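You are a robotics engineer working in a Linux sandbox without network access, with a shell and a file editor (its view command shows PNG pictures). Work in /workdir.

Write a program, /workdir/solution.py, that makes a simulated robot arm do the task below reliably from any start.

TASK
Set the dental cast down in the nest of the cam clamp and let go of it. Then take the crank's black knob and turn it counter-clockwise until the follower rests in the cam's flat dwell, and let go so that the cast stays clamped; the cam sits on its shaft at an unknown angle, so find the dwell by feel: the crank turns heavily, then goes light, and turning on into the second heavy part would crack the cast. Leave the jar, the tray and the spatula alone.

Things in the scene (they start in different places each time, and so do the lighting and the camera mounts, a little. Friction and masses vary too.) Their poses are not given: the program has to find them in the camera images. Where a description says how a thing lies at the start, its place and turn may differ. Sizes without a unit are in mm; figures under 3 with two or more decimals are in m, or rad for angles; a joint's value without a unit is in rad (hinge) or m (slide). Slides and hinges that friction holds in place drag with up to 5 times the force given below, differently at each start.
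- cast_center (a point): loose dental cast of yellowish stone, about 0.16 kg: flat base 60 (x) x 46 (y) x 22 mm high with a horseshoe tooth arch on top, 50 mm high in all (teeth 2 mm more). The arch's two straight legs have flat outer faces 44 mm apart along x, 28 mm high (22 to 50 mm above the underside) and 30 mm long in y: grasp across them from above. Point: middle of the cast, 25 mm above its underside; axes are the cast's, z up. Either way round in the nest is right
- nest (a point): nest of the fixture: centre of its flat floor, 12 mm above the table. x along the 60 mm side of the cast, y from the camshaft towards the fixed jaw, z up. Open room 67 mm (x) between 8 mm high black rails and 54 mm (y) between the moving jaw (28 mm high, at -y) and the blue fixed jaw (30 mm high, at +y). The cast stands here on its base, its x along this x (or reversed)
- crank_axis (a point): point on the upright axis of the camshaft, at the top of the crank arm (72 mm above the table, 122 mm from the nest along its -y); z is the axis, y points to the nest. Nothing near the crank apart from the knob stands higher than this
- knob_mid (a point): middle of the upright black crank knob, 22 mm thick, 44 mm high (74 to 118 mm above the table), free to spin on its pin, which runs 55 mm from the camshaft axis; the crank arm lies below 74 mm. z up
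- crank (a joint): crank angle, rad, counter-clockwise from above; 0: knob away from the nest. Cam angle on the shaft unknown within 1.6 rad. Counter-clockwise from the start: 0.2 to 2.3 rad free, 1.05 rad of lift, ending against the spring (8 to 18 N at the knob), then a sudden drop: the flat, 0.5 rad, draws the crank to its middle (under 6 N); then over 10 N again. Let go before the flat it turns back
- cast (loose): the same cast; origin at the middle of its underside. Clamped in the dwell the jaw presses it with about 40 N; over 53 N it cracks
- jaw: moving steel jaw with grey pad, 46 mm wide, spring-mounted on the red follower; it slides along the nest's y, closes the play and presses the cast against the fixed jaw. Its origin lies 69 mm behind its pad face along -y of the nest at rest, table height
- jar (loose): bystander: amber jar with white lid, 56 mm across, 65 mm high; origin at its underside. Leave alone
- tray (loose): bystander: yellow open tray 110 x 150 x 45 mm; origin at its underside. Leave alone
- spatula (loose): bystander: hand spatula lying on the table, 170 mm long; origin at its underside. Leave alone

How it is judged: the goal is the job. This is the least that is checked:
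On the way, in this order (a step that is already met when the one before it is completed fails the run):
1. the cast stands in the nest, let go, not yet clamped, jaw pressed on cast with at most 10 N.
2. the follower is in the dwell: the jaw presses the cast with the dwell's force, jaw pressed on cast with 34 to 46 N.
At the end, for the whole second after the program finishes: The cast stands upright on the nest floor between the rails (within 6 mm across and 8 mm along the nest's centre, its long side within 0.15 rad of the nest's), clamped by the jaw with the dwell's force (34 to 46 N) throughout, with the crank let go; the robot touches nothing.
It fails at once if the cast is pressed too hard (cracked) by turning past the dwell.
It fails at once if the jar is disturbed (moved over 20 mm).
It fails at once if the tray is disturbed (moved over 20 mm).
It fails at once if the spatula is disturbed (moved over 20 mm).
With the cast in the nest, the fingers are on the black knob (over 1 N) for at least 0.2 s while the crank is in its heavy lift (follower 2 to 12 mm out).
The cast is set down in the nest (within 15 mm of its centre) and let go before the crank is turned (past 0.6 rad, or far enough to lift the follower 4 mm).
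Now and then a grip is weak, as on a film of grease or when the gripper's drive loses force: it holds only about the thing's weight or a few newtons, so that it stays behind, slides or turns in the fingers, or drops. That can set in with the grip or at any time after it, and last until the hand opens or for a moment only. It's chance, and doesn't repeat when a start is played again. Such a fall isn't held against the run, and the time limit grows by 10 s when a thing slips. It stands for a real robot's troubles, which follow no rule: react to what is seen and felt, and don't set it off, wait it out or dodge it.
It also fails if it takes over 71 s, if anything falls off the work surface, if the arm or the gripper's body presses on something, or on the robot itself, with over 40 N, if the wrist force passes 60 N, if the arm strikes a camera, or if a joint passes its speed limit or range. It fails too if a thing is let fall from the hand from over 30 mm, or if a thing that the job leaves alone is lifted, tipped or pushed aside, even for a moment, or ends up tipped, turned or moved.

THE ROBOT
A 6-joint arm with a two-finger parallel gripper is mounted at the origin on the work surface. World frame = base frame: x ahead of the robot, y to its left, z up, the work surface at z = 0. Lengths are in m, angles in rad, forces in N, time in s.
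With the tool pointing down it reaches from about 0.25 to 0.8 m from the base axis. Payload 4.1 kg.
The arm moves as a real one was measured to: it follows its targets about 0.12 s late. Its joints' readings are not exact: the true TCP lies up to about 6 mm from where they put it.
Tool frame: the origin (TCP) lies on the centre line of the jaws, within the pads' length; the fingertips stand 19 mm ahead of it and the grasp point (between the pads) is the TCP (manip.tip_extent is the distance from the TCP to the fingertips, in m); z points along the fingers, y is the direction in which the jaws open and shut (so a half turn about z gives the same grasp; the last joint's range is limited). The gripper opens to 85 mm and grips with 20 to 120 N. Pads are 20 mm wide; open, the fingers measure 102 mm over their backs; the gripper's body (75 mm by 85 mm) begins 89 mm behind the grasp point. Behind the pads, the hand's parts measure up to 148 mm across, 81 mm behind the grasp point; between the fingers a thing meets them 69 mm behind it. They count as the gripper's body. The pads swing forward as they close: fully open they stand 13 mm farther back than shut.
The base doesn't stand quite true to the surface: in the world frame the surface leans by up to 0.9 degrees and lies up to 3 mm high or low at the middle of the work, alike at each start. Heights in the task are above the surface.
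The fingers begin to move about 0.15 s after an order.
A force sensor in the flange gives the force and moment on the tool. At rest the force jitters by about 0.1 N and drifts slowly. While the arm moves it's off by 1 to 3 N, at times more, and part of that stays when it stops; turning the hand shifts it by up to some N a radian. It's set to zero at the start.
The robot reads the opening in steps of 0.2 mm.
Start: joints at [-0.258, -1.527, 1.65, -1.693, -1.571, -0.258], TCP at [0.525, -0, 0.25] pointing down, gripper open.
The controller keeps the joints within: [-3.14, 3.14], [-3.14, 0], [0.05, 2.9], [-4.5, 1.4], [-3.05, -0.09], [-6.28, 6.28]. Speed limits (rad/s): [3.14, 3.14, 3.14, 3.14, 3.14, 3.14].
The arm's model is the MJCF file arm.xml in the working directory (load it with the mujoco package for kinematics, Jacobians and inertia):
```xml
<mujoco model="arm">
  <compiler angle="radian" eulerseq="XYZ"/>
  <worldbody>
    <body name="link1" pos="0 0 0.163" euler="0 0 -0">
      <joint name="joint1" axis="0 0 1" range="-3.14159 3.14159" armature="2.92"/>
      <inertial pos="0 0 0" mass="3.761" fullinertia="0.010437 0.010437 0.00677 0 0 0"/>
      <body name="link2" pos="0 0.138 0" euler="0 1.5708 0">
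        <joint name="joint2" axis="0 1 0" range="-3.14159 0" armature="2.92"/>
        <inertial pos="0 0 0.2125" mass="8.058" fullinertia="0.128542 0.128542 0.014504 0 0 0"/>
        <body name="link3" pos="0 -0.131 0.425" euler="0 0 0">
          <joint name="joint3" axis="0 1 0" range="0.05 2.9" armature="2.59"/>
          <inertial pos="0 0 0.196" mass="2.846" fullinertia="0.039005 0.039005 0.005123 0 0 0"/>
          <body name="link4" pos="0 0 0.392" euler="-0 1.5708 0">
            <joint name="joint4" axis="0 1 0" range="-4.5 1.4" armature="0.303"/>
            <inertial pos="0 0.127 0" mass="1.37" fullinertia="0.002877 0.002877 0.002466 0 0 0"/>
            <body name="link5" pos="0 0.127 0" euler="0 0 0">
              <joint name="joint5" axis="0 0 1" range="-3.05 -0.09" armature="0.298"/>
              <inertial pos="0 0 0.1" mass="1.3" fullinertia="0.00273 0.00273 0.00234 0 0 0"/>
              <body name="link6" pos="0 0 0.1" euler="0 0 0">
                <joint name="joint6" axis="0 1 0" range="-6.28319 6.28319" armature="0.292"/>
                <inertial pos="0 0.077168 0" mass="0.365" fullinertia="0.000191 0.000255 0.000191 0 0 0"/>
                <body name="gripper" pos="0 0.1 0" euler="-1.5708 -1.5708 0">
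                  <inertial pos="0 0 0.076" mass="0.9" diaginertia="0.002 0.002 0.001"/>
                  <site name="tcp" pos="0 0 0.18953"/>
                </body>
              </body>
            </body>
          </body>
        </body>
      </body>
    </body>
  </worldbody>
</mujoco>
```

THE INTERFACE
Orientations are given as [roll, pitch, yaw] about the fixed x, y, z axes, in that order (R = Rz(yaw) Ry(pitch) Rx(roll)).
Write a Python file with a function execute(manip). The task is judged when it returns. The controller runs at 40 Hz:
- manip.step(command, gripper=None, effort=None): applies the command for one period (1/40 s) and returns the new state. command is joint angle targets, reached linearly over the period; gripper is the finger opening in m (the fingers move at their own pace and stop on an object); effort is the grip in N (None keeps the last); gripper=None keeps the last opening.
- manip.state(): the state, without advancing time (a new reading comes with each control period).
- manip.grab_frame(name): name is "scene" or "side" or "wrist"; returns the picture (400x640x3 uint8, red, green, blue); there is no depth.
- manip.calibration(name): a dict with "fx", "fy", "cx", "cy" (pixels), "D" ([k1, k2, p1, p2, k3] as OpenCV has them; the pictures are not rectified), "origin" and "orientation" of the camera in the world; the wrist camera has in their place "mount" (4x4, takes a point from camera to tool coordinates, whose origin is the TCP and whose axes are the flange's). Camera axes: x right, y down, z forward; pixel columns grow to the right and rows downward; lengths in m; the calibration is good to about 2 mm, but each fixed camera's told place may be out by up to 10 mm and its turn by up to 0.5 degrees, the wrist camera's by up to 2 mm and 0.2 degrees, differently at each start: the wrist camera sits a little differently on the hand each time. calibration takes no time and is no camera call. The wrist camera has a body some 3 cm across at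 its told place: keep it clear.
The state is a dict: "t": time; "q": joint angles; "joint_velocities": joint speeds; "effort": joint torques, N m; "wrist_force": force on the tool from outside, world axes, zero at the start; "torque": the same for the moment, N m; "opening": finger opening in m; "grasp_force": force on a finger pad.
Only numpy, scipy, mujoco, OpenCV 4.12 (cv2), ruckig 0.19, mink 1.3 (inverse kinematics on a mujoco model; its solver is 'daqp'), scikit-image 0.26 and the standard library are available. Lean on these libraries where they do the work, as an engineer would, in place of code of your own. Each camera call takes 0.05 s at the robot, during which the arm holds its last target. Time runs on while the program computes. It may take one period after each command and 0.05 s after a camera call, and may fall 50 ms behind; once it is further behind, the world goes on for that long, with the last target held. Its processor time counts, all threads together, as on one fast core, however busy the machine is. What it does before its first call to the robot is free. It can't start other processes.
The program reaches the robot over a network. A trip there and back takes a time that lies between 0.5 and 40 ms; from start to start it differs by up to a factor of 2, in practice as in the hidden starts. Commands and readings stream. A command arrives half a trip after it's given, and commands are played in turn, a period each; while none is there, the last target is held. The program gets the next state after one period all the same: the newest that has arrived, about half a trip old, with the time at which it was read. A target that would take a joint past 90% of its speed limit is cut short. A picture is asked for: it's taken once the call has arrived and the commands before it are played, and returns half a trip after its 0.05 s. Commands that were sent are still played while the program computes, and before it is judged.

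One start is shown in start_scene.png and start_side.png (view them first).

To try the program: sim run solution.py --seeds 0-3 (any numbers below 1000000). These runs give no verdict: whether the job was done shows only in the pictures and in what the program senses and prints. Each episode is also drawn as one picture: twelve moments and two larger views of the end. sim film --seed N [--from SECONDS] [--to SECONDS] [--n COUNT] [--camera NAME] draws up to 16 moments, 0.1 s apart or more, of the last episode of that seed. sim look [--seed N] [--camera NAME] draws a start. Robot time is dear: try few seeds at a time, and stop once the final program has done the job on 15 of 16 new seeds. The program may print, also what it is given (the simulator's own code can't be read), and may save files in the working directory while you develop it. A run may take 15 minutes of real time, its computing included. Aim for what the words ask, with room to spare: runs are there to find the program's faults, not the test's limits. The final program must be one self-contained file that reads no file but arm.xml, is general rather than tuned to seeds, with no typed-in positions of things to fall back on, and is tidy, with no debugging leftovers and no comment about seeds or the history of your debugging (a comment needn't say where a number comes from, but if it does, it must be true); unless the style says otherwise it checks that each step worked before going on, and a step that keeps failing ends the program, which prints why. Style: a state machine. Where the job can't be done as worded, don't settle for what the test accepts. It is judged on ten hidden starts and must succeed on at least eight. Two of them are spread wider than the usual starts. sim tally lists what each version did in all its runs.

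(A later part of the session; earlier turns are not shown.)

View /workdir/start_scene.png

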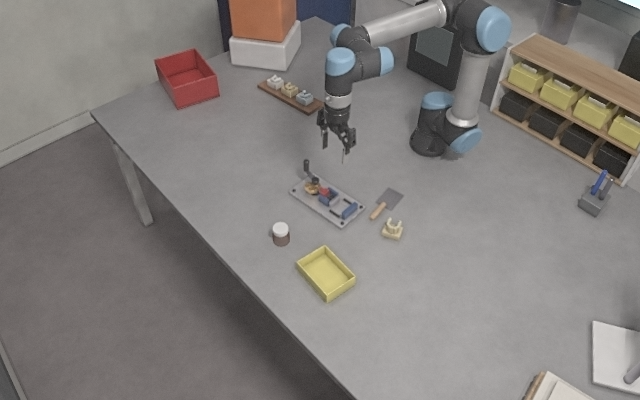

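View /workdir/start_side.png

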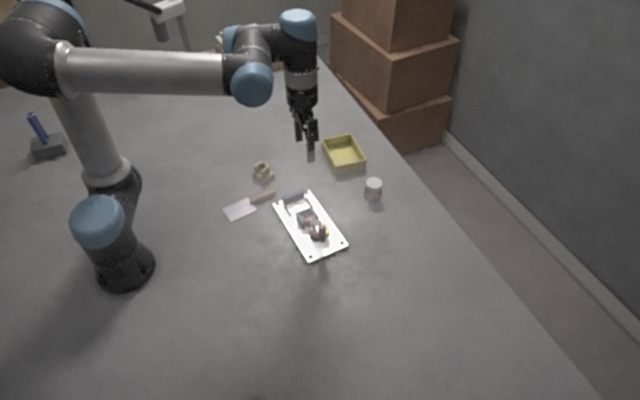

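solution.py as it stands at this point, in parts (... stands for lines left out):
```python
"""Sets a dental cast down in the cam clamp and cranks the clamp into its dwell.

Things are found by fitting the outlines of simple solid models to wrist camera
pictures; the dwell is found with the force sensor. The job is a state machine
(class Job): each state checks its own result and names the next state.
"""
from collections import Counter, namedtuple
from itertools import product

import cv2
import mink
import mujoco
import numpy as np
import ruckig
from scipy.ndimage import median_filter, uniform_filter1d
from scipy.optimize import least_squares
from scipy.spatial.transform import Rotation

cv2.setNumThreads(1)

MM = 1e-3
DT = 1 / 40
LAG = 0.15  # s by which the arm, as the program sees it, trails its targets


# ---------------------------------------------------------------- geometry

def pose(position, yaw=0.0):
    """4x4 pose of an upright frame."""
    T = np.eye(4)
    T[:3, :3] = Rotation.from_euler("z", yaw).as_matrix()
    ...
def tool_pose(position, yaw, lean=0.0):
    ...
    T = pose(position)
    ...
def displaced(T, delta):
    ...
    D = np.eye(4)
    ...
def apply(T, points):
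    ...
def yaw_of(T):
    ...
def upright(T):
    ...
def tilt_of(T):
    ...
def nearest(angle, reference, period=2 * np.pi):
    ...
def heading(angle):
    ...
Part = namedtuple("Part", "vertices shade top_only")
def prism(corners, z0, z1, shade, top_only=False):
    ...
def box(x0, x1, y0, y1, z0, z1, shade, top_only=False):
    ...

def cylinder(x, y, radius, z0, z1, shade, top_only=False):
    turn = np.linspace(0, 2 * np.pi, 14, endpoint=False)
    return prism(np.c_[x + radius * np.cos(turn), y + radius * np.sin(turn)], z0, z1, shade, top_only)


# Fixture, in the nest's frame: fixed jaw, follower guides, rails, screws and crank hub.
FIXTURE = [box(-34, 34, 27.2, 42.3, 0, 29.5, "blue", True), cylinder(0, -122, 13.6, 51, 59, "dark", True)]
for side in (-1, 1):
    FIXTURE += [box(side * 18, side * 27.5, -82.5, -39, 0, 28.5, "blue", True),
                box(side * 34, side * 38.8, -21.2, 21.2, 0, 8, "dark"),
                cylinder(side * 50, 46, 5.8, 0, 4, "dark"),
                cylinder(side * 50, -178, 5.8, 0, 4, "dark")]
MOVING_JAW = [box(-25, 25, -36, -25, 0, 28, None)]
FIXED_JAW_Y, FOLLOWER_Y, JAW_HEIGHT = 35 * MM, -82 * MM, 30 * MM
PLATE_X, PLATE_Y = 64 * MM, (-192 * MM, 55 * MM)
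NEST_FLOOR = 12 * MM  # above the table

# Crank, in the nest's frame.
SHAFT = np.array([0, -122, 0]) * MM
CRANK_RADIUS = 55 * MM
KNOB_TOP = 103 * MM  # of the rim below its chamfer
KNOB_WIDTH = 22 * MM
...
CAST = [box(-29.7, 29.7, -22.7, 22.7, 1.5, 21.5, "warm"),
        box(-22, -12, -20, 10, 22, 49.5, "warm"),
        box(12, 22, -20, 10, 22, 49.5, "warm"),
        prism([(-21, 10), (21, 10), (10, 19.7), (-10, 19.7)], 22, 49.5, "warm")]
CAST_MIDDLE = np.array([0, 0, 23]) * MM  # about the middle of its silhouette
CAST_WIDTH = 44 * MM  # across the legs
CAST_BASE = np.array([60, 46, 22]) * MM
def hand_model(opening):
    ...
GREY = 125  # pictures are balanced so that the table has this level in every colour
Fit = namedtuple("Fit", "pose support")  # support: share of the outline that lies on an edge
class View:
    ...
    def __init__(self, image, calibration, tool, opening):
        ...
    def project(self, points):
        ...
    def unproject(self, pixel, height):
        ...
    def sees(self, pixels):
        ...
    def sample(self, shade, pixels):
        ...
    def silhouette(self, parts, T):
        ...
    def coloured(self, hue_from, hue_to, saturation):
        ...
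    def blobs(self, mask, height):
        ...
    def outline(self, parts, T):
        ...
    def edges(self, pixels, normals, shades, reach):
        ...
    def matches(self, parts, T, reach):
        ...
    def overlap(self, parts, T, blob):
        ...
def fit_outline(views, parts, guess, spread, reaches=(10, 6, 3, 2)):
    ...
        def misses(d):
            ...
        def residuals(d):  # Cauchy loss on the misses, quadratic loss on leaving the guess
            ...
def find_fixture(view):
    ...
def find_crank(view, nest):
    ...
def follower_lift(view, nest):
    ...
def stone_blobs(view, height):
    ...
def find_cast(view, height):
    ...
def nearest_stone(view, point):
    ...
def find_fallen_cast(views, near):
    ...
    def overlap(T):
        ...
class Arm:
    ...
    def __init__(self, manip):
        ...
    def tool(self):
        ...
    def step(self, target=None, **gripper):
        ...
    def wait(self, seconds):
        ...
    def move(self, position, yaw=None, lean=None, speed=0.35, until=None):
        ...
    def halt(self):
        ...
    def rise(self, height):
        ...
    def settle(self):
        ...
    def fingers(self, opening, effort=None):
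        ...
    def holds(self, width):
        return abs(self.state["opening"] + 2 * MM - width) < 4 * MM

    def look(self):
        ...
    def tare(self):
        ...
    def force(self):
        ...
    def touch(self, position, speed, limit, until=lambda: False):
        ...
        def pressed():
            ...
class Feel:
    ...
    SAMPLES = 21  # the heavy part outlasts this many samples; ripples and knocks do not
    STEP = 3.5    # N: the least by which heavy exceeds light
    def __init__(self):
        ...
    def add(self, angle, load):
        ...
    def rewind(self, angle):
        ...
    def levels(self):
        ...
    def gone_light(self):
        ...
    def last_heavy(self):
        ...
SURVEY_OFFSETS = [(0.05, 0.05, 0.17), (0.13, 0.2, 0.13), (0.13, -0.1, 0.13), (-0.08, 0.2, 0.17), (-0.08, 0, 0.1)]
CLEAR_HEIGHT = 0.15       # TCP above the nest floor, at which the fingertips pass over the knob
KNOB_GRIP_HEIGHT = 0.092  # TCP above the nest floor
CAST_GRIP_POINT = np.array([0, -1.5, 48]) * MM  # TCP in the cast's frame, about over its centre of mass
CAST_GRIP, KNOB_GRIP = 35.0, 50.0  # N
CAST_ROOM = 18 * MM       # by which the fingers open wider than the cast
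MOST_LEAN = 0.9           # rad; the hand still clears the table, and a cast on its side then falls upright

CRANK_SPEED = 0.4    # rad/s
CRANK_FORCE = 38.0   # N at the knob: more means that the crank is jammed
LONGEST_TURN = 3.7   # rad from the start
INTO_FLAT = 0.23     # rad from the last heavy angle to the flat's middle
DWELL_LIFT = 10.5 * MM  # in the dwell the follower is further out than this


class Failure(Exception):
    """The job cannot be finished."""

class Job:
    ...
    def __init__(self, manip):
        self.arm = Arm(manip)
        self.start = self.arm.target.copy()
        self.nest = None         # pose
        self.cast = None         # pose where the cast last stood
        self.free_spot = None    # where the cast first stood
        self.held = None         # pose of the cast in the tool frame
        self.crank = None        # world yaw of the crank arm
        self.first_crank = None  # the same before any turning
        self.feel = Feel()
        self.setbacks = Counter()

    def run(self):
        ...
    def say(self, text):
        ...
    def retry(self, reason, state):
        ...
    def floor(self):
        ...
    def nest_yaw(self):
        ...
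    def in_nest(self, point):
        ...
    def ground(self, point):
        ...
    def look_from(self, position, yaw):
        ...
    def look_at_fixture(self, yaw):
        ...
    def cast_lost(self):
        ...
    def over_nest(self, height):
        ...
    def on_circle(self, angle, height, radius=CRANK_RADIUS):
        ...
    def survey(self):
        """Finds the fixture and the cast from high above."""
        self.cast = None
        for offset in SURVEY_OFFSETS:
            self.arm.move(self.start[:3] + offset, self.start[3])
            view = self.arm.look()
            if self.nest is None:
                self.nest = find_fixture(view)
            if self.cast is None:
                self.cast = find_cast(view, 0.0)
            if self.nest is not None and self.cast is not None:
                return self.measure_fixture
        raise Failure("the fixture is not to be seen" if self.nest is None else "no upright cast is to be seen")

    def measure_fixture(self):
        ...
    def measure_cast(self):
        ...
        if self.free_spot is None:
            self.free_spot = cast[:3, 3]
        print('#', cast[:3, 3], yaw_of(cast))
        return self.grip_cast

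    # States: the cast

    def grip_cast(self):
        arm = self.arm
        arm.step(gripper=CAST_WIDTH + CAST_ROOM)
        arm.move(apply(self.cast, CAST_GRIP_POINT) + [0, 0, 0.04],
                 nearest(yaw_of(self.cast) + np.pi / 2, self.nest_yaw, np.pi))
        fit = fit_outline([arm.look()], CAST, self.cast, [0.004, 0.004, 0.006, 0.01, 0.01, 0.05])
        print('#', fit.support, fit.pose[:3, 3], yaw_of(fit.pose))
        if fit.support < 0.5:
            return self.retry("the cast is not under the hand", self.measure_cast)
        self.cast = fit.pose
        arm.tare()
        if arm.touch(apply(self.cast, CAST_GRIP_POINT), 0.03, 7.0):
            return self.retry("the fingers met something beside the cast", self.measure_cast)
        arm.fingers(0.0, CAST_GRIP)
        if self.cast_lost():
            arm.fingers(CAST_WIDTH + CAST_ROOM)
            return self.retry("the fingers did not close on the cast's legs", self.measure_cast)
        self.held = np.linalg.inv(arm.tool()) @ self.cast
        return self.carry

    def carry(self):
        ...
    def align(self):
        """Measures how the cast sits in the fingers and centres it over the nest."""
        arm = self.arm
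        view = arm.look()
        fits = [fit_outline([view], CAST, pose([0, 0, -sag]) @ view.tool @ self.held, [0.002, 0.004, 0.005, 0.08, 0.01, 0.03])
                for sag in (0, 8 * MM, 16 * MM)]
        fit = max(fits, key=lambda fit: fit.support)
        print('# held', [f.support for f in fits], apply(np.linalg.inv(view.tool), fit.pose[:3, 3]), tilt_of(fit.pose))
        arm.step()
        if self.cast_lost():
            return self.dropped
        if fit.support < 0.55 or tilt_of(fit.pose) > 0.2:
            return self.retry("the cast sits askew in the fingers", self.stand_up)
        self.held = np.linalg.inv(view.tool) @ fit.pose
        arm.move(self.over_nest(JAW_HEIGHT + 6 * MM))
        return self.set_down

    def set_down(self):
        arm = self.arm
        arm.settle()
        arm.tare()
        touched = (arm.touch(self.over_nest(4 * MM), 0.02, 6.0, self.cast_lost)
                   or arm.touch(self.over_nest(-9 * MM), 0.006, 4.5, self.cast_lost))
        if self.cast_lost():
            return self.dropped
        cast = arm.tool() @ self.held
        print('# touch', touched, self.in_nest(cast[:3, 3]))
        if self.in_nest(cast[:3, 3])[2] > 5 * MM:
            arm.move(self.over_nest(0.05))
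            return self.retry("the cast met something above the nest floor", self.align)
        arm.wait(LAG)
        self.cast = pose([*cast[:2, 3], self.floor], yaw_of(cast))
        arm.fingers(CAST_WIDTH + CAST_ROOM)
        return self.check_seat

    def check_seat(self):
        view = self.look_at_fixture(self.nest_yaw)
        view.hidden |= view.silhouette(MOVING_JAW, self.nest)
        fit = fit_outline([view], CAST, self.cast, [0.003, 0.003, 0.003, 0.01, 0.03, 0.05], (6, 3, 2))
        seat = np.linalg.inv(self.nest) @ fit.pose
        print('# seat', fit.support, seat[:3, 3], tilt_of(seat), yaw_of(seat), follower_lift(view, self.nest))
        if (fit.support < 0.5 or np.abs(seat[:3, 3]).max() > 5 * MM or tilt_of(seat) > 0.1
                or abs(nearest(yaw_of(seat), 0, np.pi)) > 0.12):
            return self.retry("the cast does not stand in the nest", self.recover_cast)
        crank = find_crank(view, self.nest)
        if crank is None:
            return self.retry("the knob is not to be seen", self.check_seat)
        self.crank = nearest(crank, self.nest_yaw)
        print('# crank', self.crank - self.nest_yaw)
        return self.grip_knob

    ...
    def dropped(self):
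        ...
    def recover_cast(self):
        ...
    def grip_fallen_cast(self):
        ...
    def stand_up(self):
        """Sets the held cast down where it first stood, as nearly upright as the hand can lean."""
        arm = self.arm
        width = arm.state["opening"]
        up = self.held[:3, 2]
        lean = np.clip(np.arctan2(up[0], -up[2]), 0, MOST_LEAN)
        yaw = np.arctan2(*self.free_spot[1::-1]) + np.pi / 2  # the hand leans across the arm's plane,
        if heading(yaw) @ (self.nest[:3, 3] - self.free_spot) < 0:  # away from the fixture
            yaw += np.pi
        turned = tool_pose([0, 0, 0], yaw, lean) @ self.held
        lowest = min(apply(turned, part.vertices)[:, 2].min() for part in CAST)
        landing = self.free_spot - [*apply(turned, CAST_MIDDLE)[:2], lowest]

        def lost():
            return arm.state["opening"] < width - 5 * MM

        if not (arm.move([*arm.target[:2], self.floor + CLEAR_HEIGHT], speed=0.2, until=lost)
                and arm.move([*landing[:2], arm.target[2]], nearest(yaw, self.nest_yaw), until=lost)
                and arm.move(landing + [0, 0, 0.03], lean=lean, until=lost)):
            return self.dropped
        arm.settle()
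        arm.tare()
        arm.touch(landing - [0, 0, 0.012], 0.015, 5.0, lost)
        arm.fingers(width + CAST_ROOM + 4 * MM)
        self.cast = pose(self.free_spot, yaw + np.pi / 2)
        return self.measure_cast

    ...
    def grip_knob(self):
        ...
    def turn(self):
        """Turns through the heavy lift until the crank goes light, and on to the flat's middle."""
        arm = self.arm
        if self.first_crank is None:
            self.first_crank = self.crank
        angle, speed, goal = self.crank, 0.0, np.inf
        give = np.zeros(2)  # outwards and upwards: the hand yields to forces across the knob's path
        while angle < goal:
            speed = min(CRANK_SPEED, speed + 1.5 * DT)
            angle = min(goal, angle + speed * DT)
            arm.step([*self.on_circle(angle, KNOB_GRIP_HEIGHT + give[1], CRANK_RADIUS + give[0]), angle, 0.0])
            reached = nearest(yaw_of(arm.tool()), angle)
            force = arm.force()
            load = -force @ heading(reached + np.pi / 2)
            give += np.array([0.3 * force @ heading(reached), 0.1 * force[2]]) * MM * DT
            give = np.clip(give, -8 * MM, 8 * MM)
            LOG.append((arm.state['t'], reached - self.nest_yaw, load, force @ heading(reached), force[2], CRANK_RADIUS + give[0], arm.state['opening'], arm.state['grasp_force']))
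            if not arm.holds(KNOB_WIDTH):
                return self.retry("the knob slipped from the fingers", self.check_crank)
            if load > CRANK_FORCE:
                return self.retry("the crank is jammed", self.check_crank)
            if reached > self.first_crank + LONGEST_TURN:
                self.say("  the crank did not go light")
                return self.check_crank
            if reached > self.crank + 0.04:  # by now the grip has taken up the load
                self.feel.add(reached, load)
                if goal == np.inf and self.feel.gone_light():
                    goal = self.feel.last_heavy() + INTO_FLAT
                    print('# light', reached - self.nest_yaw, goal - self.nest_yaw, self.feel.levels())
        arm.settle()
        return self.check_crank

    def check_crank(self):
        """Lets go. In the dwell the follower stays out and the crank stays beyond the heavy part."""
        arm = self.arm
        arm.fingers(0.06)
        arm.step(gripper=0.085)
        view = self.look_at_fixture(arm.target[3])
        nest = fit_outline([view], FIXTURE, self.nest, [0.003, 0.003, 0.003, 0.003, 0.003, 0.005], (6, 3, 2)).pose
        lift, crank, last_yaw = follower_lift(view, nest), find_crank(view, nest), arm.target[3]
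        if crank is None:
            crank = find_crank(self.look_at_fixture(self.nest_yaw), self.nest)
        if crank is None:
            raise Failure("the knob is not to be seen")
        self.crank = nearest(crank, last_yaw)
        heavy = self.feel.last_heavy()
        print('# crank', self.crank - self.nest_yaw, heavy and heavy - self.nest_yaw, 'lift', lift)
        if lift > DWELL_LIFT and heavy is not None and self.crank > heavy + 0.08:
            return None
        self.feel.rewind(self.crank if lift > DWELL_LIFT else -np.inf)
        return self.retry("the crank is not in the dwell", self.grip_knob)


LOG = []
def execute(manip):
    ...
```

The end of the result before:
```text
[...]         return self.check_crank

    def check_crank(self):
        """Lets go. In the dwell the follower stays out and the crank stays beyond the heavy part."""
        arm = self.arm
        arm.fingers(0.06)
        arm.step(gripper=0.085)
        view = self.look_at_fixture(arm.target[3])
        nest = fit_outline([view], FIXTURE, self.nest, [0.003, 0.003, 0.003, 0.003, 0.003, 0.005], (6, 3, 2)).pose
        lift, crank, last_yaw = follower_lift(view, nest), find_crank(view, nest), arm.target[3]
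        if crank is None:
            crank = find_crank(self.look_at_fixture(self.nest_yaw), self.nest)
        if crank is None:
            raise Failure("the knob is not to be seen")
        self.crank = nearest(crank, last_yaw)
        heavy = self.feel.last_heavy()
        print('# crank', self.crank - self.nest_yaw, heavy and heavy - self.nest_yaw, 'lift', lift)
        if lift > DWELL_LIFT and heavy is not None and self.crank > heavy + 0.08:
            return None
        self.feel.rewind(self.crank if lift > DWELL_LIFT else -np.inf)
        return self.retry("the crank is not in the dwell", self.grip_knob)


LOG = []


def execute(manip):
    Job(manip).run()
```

```bash
cd /workdir; python - <<'E'
import re
s=open('solution.py').read()
def rep(a,b):
    global s
    assert s.count(a)==1,(a,s.count(a)); s=s.replace(a,b)
s=re.sub(r"^ *(print\('#|LOG\.append).*\n","",s,flags=re.M)
rep('LOG = []\n\n\n','')
rep('angle = min(goal, angle + speed * DT)','angle += speed * DT')
rep('INTO_FLAT = 0.23 ','INTO_FLAT = 0.24 ')
rep('from itertools import product','from itertools import cycle, islice, product')
rep('for offset in SURVEY_OFFSETS:','for offset in islice(self.survey_offsets, len(SURVEY_OFFSETS)):')
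rep('        self.feel = Feel()\n','        self.feel = Feel()\n        self.survey_offsets = cycle(SURVEY_OFFSETS)\n')
rep('''        arm.move(apply(self.cast, CAST_GRIP_POINT) + [0, 0, 0.04],
                 nearest(yaw_of(self.cast) + np.pi / 2, self.nest_yaw, np.pi))
''','''        above = apply(self.cast, CAST_GRIP_POINT) + [0, 0, 0.04]
        arm.move([*above[:2], arm.target[2]], nearest(yaw_of(self.cast) + np.pi / 2, arm.target[3], np.pi))
        arm.move(above)
''')
rep('''        fits = [fit_outline([view], CAST, pose([0, 0, -sag]) @ view.tool @ self.held, [0.002, 0.004, 0.005, 0.08, 0.01, 0.03])
                for sag in (0, 8 * MM, 16 * MM)]
        fit = max(fits, key=lambda fit: fit.support)
''','''        fit = None
        for sag in (0, 8 * MM, 16 * MM):  # it may have slid down
            guess = pose([0, 0, -sag]) @ view.tool @ self.held
            trial = fit_outline([view], CAST, guess, [0.002, 0.004, 0.005, 0.08, 0.01, 0.03])
            if fit is None or trial.support > fit.support + 0.08:
                fit = trial
''')
rep('''        touched = (arm.touch(self.over_nest(4 * MM), 0.02, 6.0, self.cast_lost)
                   or arm.touch(self.over_nest(-9 * MM), 0.006, 4.5, self.cast_lost))
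''','''        if not arm.touch(self.over_nest(4 * MM), 0.02, 6.0, self.cast_lost):
            arm.touch(self.over_nest(-9 * MM), 0.006, 4.5, self.cast_lost)
''')
rep('''    def set_down(self):
''','''    def set_down(self):
        """Lowers the cast until the floor carries it, and lets go."""
''')
rep('''    def check_seat(self):
''','''    def check_seat(self):
        """Makes sure that the cast stands in the nest, and finds the knob."""
''')
rep('''    def grip_cast(self):
''','''    def grip_cast(self):
        """Takes the upright cast across its legs, after a last look from just above."""
''')
rep('''        crank = find_crank(view, self.nest)
        if crank is None:
            return self.retry("the knob is not to be seen"''','''        self.say(f"  the cast stands {np.linalg.norm(seat[:2, 3]) / MM:.1f} mm from the nest's centre")
        crank = find_crank(view, self.nest)
        if crank is None:
            return self.retry("the knob is not to be seen"''')
rep('''                    goal = self.feel.last_heavy() + INTO_FLAT
''','''                    goal = self.feel.last_heavy() + INTO_FLAT
                    self.say(f"  the crank went light after {self.feel.levels()[1]:.0f} N")
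''')
rep('''self.crank > heavy + 0.08:
''','''self.crank > heavy + 0.08:
            self.say(f"  the follower is {lift / MM:.1f} mm out, "
                     f"the crank {self.crank - heavy:.2f} rad past the heavy part")
''')
rep('''        return abs(self.state["opening"] + 2 * MM - width) < 4 * MM''','''        """Whether the fingers have stopped on a thing of this width."""
        return abs(self.state["opening"] + PAD_GIVE - width) < 4 * MM''')
rep('trails its targets\n','trails its targets\nPAD_GIVE = 2 * MM  # by which the opening reads less than the width of a gripped thing\n')
rep('''FIXTURE = [box(-34, 34, 27.2, 42.3, 0, 29.5, "blue", True), cylinder(0, -122, 13.6, 51, 59, "dark", True)]
for side in (-1, 1):
    FIXTURE += [box(side * 18, side * 27.5, -82.5, -39, 0, 28.5, "blue", True),
                box(side * 34, side * 38.8, -21.2, 21.2, 0, 8, "dark"),
                cylinder(side * 50, 46, 5.8, 0, 4, "dark"),
                cylinder(side * 50, -178, 5.8, 0, 4, "dark")]
''','''FIXTURE = [box(-34, 34, 27.2, 42.3, 0, 29.5, "blue", True),
           *(box(s * 18, s * 27.5, -82.5, -39, 0, 28.5, "blue", True) for s in (-1, 1)),
           *(box(s * 34, s * 38.8, -21.2, 21.2, 0, 8, "dark") for s in (-1, 1)),
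           *(cylinder(x, y, 5.8, 0, 4, "dark") for x in (-50, 50) for y in (46, -178)),
           cylinder(0, -122, 13.6, 51, 59, "dark", True)]
''')
rep('''        yaw = np.arctan2(*self.free_spot[1::-1]) + np.pi / 2  # the hand leans across the arm's plane,
        if heading(yaw) @ (self.nest[:3, 3] - self.free_spot) < 0:  # away from the fixture
''','''        # The hand leans out of the arm's plane, away from the fixture.
        yaw = np.arctan2(self.free_spot[1], self.free_spot[0]) + np.pi / 2
        if heading(yaw) @ (self.nest[:3, 3] - self.free_spot) < 0:
''')
open('solution.py','w').write(s)
E
awk 'length>120' solution.py; grep -n "print\|LOG" solution.py; sed -n '/^# -* arm/,/def survey/p' solution.py; sim run solution.py --seeds 100-107 | grep -v -E ' s  [a-z_]+$|printed:'
```

```text
601:        print(f"{self.arm.state['t']:5.1f} s  {text}")
# --------------------------------------------------------------------- arm

class Arm:
    """Cartesian motion, and the robot's senses."""

    def __init__(self, manip):
        self.model = mujoco.MjModel.from_xml_path("arm.xml")
        self.commanded = mink.Configuration(self.model)
        self.measured = mink.Configuration(self.model)
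        self.task = mink.FrameTask("tcp", "site", position_cost=1.0, orientation_cost=1.0)
        self.limits = [mink.ConfigurationLimit(self.model)]
        self.manip = manip
        self.calibration = manip.calibration("wrist")
        self.state = manip.state()
        self.commanded.update(self.state["q"])
        self.target = np.array([*self.tool()[:3, 3], yaw_of(self.tool()), 0.0])  # x, y, z, yaw, lean
        self.velocity = np.zeros(5)
        self.resting_forces = [(self.target[3], self.state["wrist_force"])]

    def tool(self):
        self.measured.update(self.state["q"])
        return self.measured.get_transform_frame_to_world("tcp", "site").as_matrix()

    def step(self, target=None, **gripper):
        """One control period, towards target (x, y, z, yaw, lean)."""
        self.velocity = np.zeros(5) if target is None else (target - self.target) / DT
        if target is not None:
            self.target = np.array(target)
            self.task.set_target(mink.SE3.from_matrix(tool_pose(target[:3], *target[3:])))
            for _ in range(2):
                velocity = mink.solve_ik(self.commanded, [self.task], DT, "daqp", damping=1e-6, limits=self.limits)
                self.commanded.integrate_inplace(velocity, DT)
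        self.state = self.manip.step(self.commanded.q, **gripper)

    def wait(self, seconds):
        for _ in range(round(seconds / DT)):
            self.step()

    def move(self, position, yaw=None, lean=None, speed=0.35, until=None):
        """Straight move. Ends early, returning False, as soon as until() holds."""
        plan, trajectory = ruckig.InputParameter(5), ruckig.Trajectory(5)
        plan.current_position = list(self.target)
        plan.target_position = [*position, self.target[3] if yaw is None else yaw,
                                self.target[4] if lean is None else lean]
        plan.max_velocity = [speed] * 3 + [1.8, 0.8]
        plan.max_acceleration = [1.0] * 3 + [5.0, 2.5]
        plan.max_jerk = [8.0] * 3 + [40.0, 20.0]
        plan.synchronization = ruckig.Synchronization.Phase
        ruckig.Ruckig(5).calculate(plan, trajectory)
        for t in np.arange(DT, trajectory.duration + DT, DT):
            self.step(trajectory.at_time(min(t, trajectory.duration))[0])
            if until and until():
                return False
        return True

    def halt(self):
        """Brakes after a move that ended early."""
        velocity = self.velocity
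        for share in np.linspace(1, 0, 7)[1:]:
            self.step(self.target + share * velocity * DT)

    def rise(self, height):
        if self.target[2] < height:
            self.move([*self.target[:2], height])

    def settle(self):
        for _ in range(round(1.0 / DT)):
            self.step()
            if (np.abs(self.state["q"] - self.commanded.q).max() < 5e-4
                    and np.abs(self.state["joint_velocities"]).max() < 0.01):
                break

    def fingers(self, opening, effort=None):
        """Orders an opening and waits until the fingers have stopped."""
        self.step(gripper=opening, effort=effort)
        self.wait(0.25)
        recent = []
        for _ in range(round(2.0 / DT)):
            self.step()
            recent = recent[-4:] + [self.state["opening"]]
            if len(recent) == 5 and np.ptp(recent) < 0.3 * MM:
                break

    def holds(self, width):
        """Whether the fingers have stopped on a thing of this width."""
        return abs(self.state["opening"] + PAD_GIVE - width) < 4 * MM

    def look(self):
        """A picture taken at rest."""
        self.settle()
        self.resting_forces.append((self.target[3], self.state["wrist_force"]))
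        return View(self.manip.grab_frame("wrist"), self.calibration, self.tool(), self.state["opening"])

    def tare(self):
        """Zeroes force(), and estimates the part of the sensor's offset that turns with the hand."""
        turns = np.exp(1j * np.array([yaw for yaw, _ in self.resting_forces]))
        forces = np.array([f[0] + 1j * f[1] for _, f in self.resting_forces])
        turns -= turns.mean()
        self.turning_offset = np.vdot(turns, forces) / (np.vdot(turns, turns).real + 0.01)
        self.zero, readings = np.zeros(3), []
        for _ in range(4):
            self.step()
            readings.append(self.force())
        self.zero = np.mean(readings, axis=0)

    def force(self):
        """Force on the tool from outside, in world axes."""
        offset = self.turning_offset * np.exp(1j * yaw_of(self.tool()))
        return self.state["wrist_force"] - [offset.real, offset.imag, 0] - self.zero

    def touch(self, position, speed, limit, until=lambda: False):
        """Moves to position, but stops if the force passes limit (returning True) or until() holds."""
        def pressed():
            return np.linalg.norm(self.force()) > limit

        if self.move(position, speed=speed, until=lambda: pressed() or until()):
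            for _ in range(round(LAG / DT) + 1):
                if not pressed():
                    self.step()
        touched = pressed()
        if touched:
            self.step([*self.tool()[:3, 3], *self.target[3:]])
        return touched


# -------------------------------------------------------------------- feel

class Feel:
    """The force that resists the crank, recorded over its angle."""

    SAMPLES = 21  # the heavy part outlasts this many samples; ripples and knocks do not
    STEP = 3.5    # N: the least by which heavy exceeds light

    def __init__(self):
        self.angles, self.loads = np.empty(0), np.empty(0)

    def add(self, angle, load):
        self.angles, self.loads = np.append(self.angles, angle), np.append(self.loads, load)

    def rewind(self, angle):
        """Forgets what was felt beyond angle."""
        kept = self.angles < angle
        self.angles, self.loads = self.angles[kept], self.loads[kept]

    def levels(self):
        """The light and the heavy force of the latest stretch; None if it had no heavy part."""
        if len(self.loads) < self.SAMPLES:
            return None
        behind = self.angles[-1] - self.angles
        light = np.percentile(self.loads[behind < 1.6], 20)
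        heavy = median_filter(self.loads, self.SAMPLES, mode="mirror")[behind < 0.6].max()
        return (light, heavy) if heavy > light + self.STEP else None

    def gone_light(self):
        levels = self.levels()
        return levels is not None and self.loads[-5:].mean() < np.dot(levels, [0.8, 0.2])

    def last_heavy(self):
        """The furthest angle at which the crank was heavy; None if it has not been."""
        levels = self.levels()
        return levels and self.angles[median_filter(self.loads, 5) > np.mean(levels)][-1]


# --------------------------------------------------------------------- job

# Offsets of the survey poses from the start pose.
SURVEY_OFFSETS = [(0.05, 0.05, 0.17), (0.13, 0.2, 0.13), (0.13, -0.1, 0.13), (-0.08, 0.2, 0.17), (-0.08, 0, 0.1)]

CLEAR_HEIGHT = 0.15       # TCP above the nest floor, at which the fingertips pass over the knob
KNOB_GRIP_HEIGHT = 0.092  # TCP above the nest floor
CAST_GRIP_POINT = np.array([0, -1.5, 48]) * MM  # TCP in the cast's frame, about over its centre of mass
CAST_GRIP, KNOB_GRIP = 35.0, 50.0  # N
CAST_ROOM = 18 * MM       # by which the fingers open wider than the cast
MOST_LEAN = 0.9           # rad; the hand still clears the table, and a cast on its side then falls upright

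CRANK_SPEED = 0.4    # rad/s
CRANK_FORCE = 38.0   # N at the knob: more means that the crank is jammed
LONGEST_TURN = 3.7   # rad from the start
INTO_FLAT = 0.24     # rad from the last heavy angle to the flat's middle
DWELL_LIFT = 10.5 * MM  # in the dwell the follower is further out than this


class Failure(Exception):
    """The job cannot be finished."""


class Job:
    """The state machine. Each state is a method that returns the next state."""

    def __init__(self, manip):
        self.arm = Arm(manip)
        self.start = self.arm.target.copy()
        self.nest = None         # pose
        self.cast = None         # pose where the cast last stood
        self.free_spot = None    # where the cast first stood
        self.held = None         # pose of the cast in the tool frame
        self.crank = None        # world yaw of the crank arm
        self.first_crank = None  # the same before any turning
        self.feel = Feel()
        self.survey_offsets = cycle(SURVEY_OFFSETS)
        self.setbacks = Counter()

    def run(self):
        state = self.survey
        try:
            while state:
                self.say(state.__name__)
                state = state()
            self.say("done: the cast is clamped and the crank rests in the dwell")
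        except Failure as failure:
            self.say(f"giving up: {failure}")

    # Helpers

    def say(self, text):
        print(f"{self.arm.state['t']:5.1f} s  {text}")

    def retry(self, reason, state):
        """Goes on with state, unless the same thing has gone wrong too often."""
        self.setbacks[reason] += 1
        if self.setbacks[reason] > 3:
            raise Failure(reason)
        self.say(f"  {reason}")
        return state

    @property
    def floor(self):
        return self.nest[2, 3]

    @property
    def nest_yaw(self):
        """Tool yaw for work at the nest: jaws along its x, camera towards the crank."""
        return nearest(yaw_of(self.nest) - np.pi / 2, self.start[3] - np.pi / 2)

    def in_nest(self, point):
        return apply(np.linalg.inv(self.nest), point)

    def ground(self, point):
        """Height of what lies under point: the fixture's plate or the table."""
        x, y, _ = self.in_nest(point)
        return self.floor if abs(x) < PLATE_X and PLATE_Y[0] < y < PLATE_Y[1] else self.floor - NEST_FLOOR

    def look_from(self, position, yaw):
        self.arm.rise(self.floor + CLEAR_HEIGHT)
        self.arm.move(position, yaw, lean=0.0)
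        return self.arm.look()

    def look_at_fixture(self, yaw):
        """A picture from above the follower, which shows both the nest and the crank."""
        return self.look_from(apply(self.nest, [0, -0.072, CLEAR_HEIGHT + 0.025]), yaw)

    def cast_lost(self):
        return not self.arm.holds(CAST_WIDTH)

    def over_nest(self, height):
        """TCP position that puts the held cast's underside at height above the nest's centre."""
        return apply(self.nest, [0, 0, height]) - tool_pose([0, 0, 0], self.nest_yaw)[:3, :3] @ self.held[:3, 3]

    def on_circle(self, angle, height, radius=CRANK_RADIUS):
        """The point at height over the knob when the crank arm has the world yaw angle."""
        return apply(self.nest, SHAFT + radius * heading(angle - yaw_of(self.nest)) + [0, 0, height])

    # States: finding things

    def survey(self):
seed 100: ran (29.3 s, 0.31 s of it while the program computed)
  peaks (forces smoothed over 0.04 s; joint_speed as a share of its limit): {'wrist_N': 20.8, 'joint_speed': 0.61}
     18.0 s    the cast stands 0.3 mm from the nest's centre
     25.1 s    the crank went light after 18 N
     27.9 s    the follower is 13.0 mm out, the crank 0.22 rad past the heavy part
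     27.9 s  done: the cast is clamped and the crank rests in the dwell
seed 101: ran (33.5 s, 0.36 s of it while the program computed)
  peaks (forces smoothed over 0.04 s; joint_speed as a share of its limit): {'wrist_N': 21.46, 'joint_speed': 0.46}
     18.5 s    the cast stands 0.9 mm from the nest's centre
     28.8 s    the crank went light after 21 N
     32.1 s    the follower is 13.0 mm out, the crank 0.20 rad past the heavy part
     32.1 s  done: the cast is clamped and the crank rests in the dwell
seed 102: ran (31.42 s, 0.09 s of it while the program computed)
  peaks (forces smoothed over 0.04 s; joint_speed as a share of its limit): {'wrist_N': 24.09, 'joint_speed': 0.53}
     16.2 s    the cast stands 1.0 mm from the nest's centre
     26.7 s    the crank went light after 21 N
     30.0 s    the follower is 12.8 mm out, the crank 0.22 rad past the heavy part
     30.0 s  done: the cast is clamped and the crank rests in the dwell
seed 103: ran (33.33 s, 0.19 s of it while the program computed)
  peaks (forces smoothed over 0.04 s; joint_speed as a share of its limit): {'wrist_N': 23.86, 'joint_speed': 0.4}
     16.6 s    the cast stands 1.2 mm from the nest's centre
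     28.6 s    the crank went light after 22 N
     31.9 s    the follower is 13.5 mm out, the crank 0.22 rad past the heavy part
     31.9 s  done: the cast is clamped and the crank rests in the dwell
seed 104: ran (32.32 s, 0.15 s of it while the program computed)
  peaks (forces smoothed over 0.04 s; joint_speed as a share of its limit): {'wrist_N': 25.79, 'joint_speed': 0.54}
     17.4 s    the cast stands 0.9 mm from the nest's centre
     28.0 s    the crank went light after 21 N
     30.9 s    the follower is 13.2 mm out, the crank 0.22 rad past the heavy part
     30.9 s  done: the cast is clamped and the crank rests in the dwell
seed 105: ran (29.9 s, 0.16 s of it while the program computed)
  peaks (forces smoothed over 0.04 s; joint_speed as a share of its limit): {'wrist_N': 20.18, 'joint_speed': 0.49}
     16.4 s    the cast stands 1.7 mm from the nest's centre
     25.4 s    the crank went light after 18 N
     28.5 s    the follower is 13.0 mm out, the crank 0.18 rad past the heavy part
     28.5 s  done: the cast is clamped and the crank rests in the dwell
seed 106: ran (33.55 s, 0.28 s of it while the program computed)
  peaks (forces smoothed over 0.04 s; joint_speed as a share of its limit): {'wrist_N': 26.44, 'joint_speed': 0.59}
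     17.4 s    the cast stands 0.9 mm from the nest's centre
     28.9 s    the crank went light after 22 N
     32.1 s    the follower is 13.8 mm out, the crank 0.19 rad past the heavy part
     32.1 s  done: the cast is clamped and the crank rests in the dwell
seed 107: ran (30.14 s, 0.25 s of it while the program computed)
  peaks (forces smoothed over 0.04 s; joint_speed as a share of its limit): {'wrist_N': 26.3, 'joint_speed': 0.6}
     16.8 s    the cast stands 1.9 mm from the nest's centre
     25.2 s    the crank went light after 23 N
     28.7 s    the follower is 12.5 mm out, the crank 0.16 rad past the heavy part
     28.7 s  done: the cast is clamped and the crank rests in the dwell
seed 100 drawn, picture: /workdir/pics/film_25_100.png
seed 101 drawn, picture: /workdir/pics/film_25_101.png
seed 102 drawn, picture: /workdir/pics/film_25_102.png
seed 103 drawn, picture: /workdir/pics/film_25_103.png
seed 104 drawn, picture: /workdir/pics/film_25_104.png
seed 105 drawn, picture: /workdir/pics/film_25_105.png
seed 106 drawn, picture: /workdir/pics/film_25_106.png
seed 107 drawn, picture: /workdir/pics/film_25_107.png
8 run
```

```bash
cd /workdir; sim run solution.py --seeds 108-115 | grep -v -E ' s  [a-z_]+$|printed:'; python -c "
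import cv2,glob,numpy as np
ims=[]
for s in range(100,116):
    im=cv2.imread(sorted(glob.glob(f'pics/film_*_{s}.png'))[-1]); im=cv2.resize(im[675:,:600],(480,362)); cv2.putText(im,str(s),(400,25),0,.8,(0,255,0),2); ims.append(im)
cv2.imwrite('m.png',np.vstack([np.hstack(ims[i:i+4]) for i in range(0,16,4)]))"
```

View /workdir/m.png

```text
seed 108: ran (28.62 s, 0.25 s of it while the program computed)
  peaks (forces smoothed over 0.04 s; joint_speed as a share of its limit): {'wrist_N': 9.47, 'joint_speed': 0.51}
     17.0 s    the cast stands 0.8 mm from the nest's centre
     18.2 s    the knob is not under the hand
     20.1 s    the crank is not in the dwell
     21.2 s    the knob is not under the hand
     23.1 s    the crank is not in the dwell
     24.2 s    the knob is not under the hand
     26.1 s    the crank is not in the dwell
     27.2 s  giving up: the knob is not under the hand
seed 109: ran (32.32 s, 0.22 s of it while the program computed)
  peaks (forces smoothed over 0.04 s; joint_speed as a share of its limit): {'wrist_N': 22.53, 'joint_speed': 0.48}
     17.1 s    the cast stands 0.8 mm from the nest's centre
     28.2 s    the crank went light after 20 N
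     30.9 s    the follower is 13.2 mm out, the crank 0.23 rad past the heavy part
     30.9 s  done: the cast is clamped and the crank rests in the dwell
seed 110: ran (30.26 s, 0.18 s of it while the program computed)
  peaks (forces smoothed over 0.04 s; joint_speed as a share of its limit): {'wrist_N': 24.44, 'joint_speed': 0.41}
     17.8 s    the cast stands 0.8 mm from the nest's centre
     25.7 s    the crank went light after 21 N
     28.9 s    the follower is 12.5 mm out, the crank 0.20 rad past the heavy part
     28.9 s  done: the cast is clamped and the crank rests in the dwell
seed 111: ran (31.09 s, 0.33 s of it while the program computed)
  peaks (forces smoothed over 0.04 s; joint_speed as a share of its limit): {'wrist_N': 21.73, 'joint_speed': 0.72}
     17.1 s    the cast stands 1.3 mm from the nest's centre
     26.3 s    the crank went light after 19 N
     29.7 s    the follower is 12.8 mm out, the crank 0.18 rad past the heavy part
     29.7 s  done: the cast is clamped and the crank rests in the dwell
seed 112: ran (32.18 s, 0.14 s of it while the program computed)
  peaks (forces smoothed over 0.04 s; joint_speed as a share of its limit): {'wrist_N': 24.66, 'joint_speed': 0.51}
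     17.1 s    the cast stands 1.7 mm from the nest's centre
     28.1 s    the crank went light after 21 N
     30.8 s    the follower is 13.5 mm out, the crank 0.22 rad past the heavy part
     30.8 s  done: the cast is clamped and the crank rests in the dwell
seed 113: ran (33.77 s, 0.12 s of it while the program computed)
  peaks (forces smoothed over 0.04 s; joint_speed as a share of its limit): {'wrist_N': 23.71, 'joint_speed': 0.4}
     18.5 s    the cast stands 2.2 mm from the nest's centre
     29.1 s    the crank went light after 20 N
     32.4 s    the follower is 13.2 mm out, the crank 0.20 rad past the heavy part
     32.4 s  done: the cast is clamped and the crank rests in the dwell
seed 114: ran (30.42 s)
  peaks (forces smoothed over 0.04 s; joint_speed as a share of its limit): {'wrist_N': 26.56, 'joint_speed': 0.43}
     17.0 s    the cast stands 1.2 mm from the nest's centre
     25.5 s    the crank went light after 23 N
     29.0 s    the follower is 13.0 mm out, the crank 0.18 rad past the heavy part
     29.0 s  done: the cast is clamped and the crank rests in the dwell
seed 115: ran (33.71 s, 0.17 s of it while the program computed)
  peaks (forces smoothed over 0.04 s; joint_speed as a share of its limit): {'wrist_N': 21.16, 'joint_speed': 0.4}
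     19.0 s    the cast stands 2.0 mm from the nest's centre
     29.0 s    the crank went light after 19 N
     32.3 s    the follower is 13.2 mm out, the crank 0.16 rad past the heavy part
     32.3 s  done: the cast is clamped and the crank rests in the dwell
seed 108 drawn, picture: /workdir/pics/film_33_108.png
seed 109 drawn, picture: /workdir/pics/film_33_109.png
seed 110 drawn, picture: /workdir/pics/film_33_110.png
seed 111 drawn, picture: /workdir/pics/film_33_111.png
seed 112 drawn, picture: /workdir/pics/film_33_112.png
seed 113 drawn, picture: /workdir/pics/film_33_113.png
seed 114 drawn, picture: /workdir/pics/film_33_114.png
seed 115 drawn, picture: /workdir/pics/film_33_115.png
8 run
```

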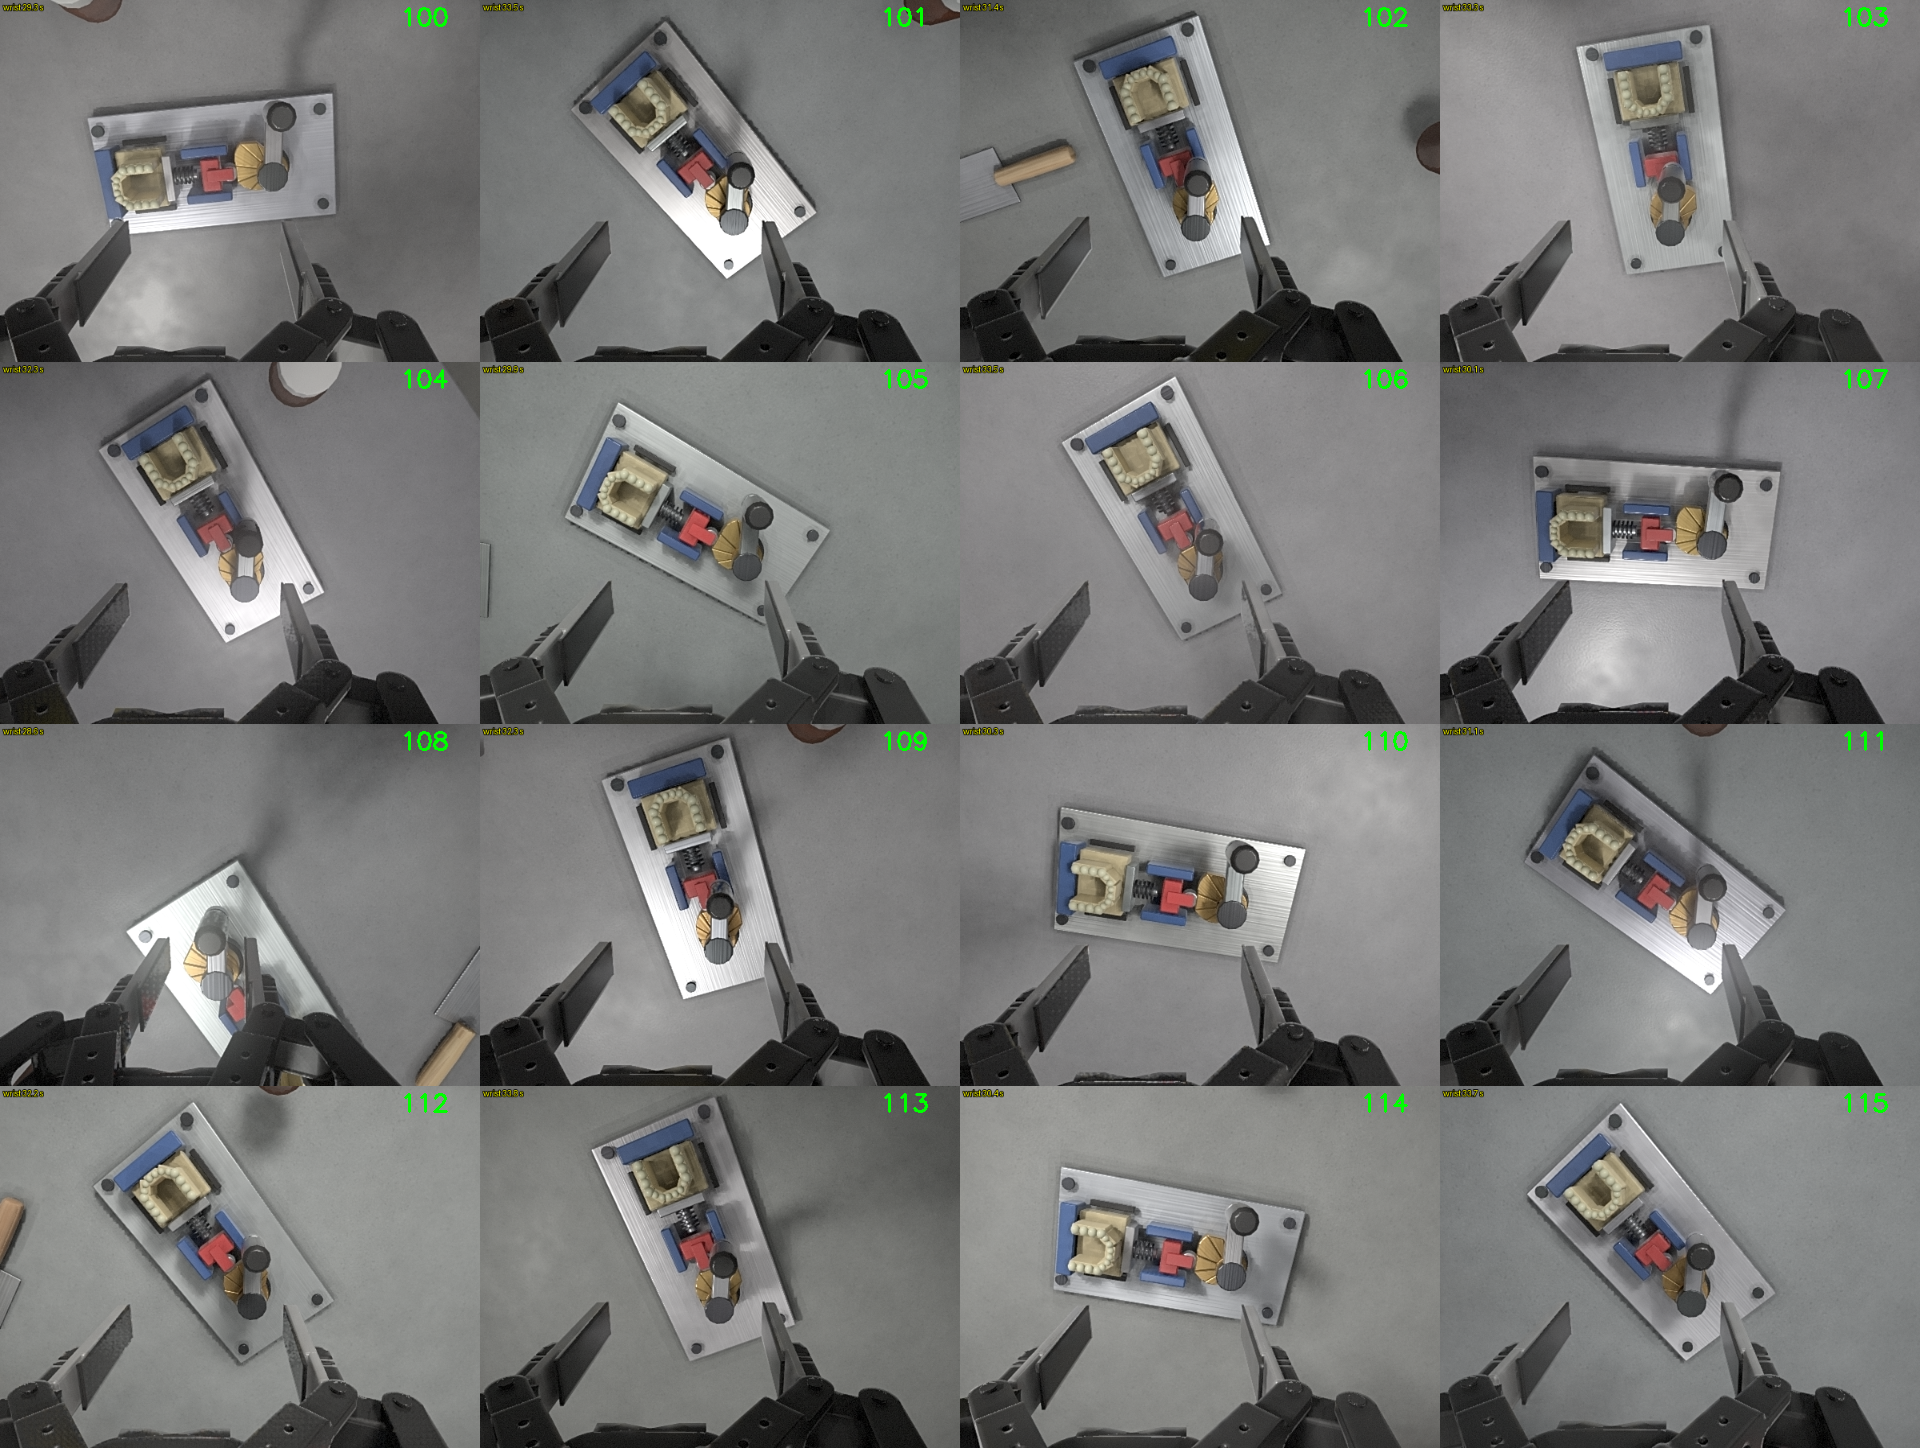

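```bash
cd /workdir; sim tally; mkdir -p dev && mv ba.py cal_model.py dev.py geo.py lg.py mkdev.py oc.py probe.py show.py t[0-6].py tr.py util.py v1.py vision.py models.txt rest.txt m.png m2.png data dev/; ls; grep -n -i "seed\|open(" solution.py
```

```text
version 1, probe.py: 1 runs, on seeds 0; peak wrist force 0 N, highest fall 0 mm, largest shift of a thing to be left alone 0 mm
version 2, probe.py: 1 runs, on seeds 0; peak wrist force 2 N, highest fall 0 mm, largest shift of a thing to be left alone 0 mm
version 3, dev.py: 1 runs, on seeds 0; peak wrist force 56 N, highest fall 0 mm, largest shift of a thing to be left alone 0 mm
version 4, dev.py: 1 runs, on seeds 0; peak wrist force 24 N, highest fall 0 mm, largest shift of a thing to be left alone 0 mm
version 5, dev.py: 4 runs, on seeds 1-4; peak wrist force 25 N, highest fall 0 mm, largest shift of a thing to be left alone 0 mm
version 6, dev.py: 6 runs, on seeds 2,5-9; peak wrist force 30 N, highest fall 0 mm, largest shift of a thing to be left alone 0 mm
version 7, dev.py: 1 runs, on seeds 10; peak wrist force 22 N, highest fall 54 mm, largest shift of a thing to be left alone 0 mm
version 8, dev.py: 1 runs, on seeds 11; peak wrist force 8 N, highest fall 24 mm, largest shift of a thing to be left alone 0 mm
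version 9, dev.py: 1 runs, on seeds 11; peak wrist force 23 N, highest fall 24 mm, largest shift of a thing to be left alone 0 mm
version 10, solution.py as it stands: 16 runs, on seeds 100-115; peak wrist force 27 N, highest fall 0 mm, largest shift of a thing to be left alone 0 mm
arm.xml
dev
pics
solution.py
start_scene.png
start_side.png
```

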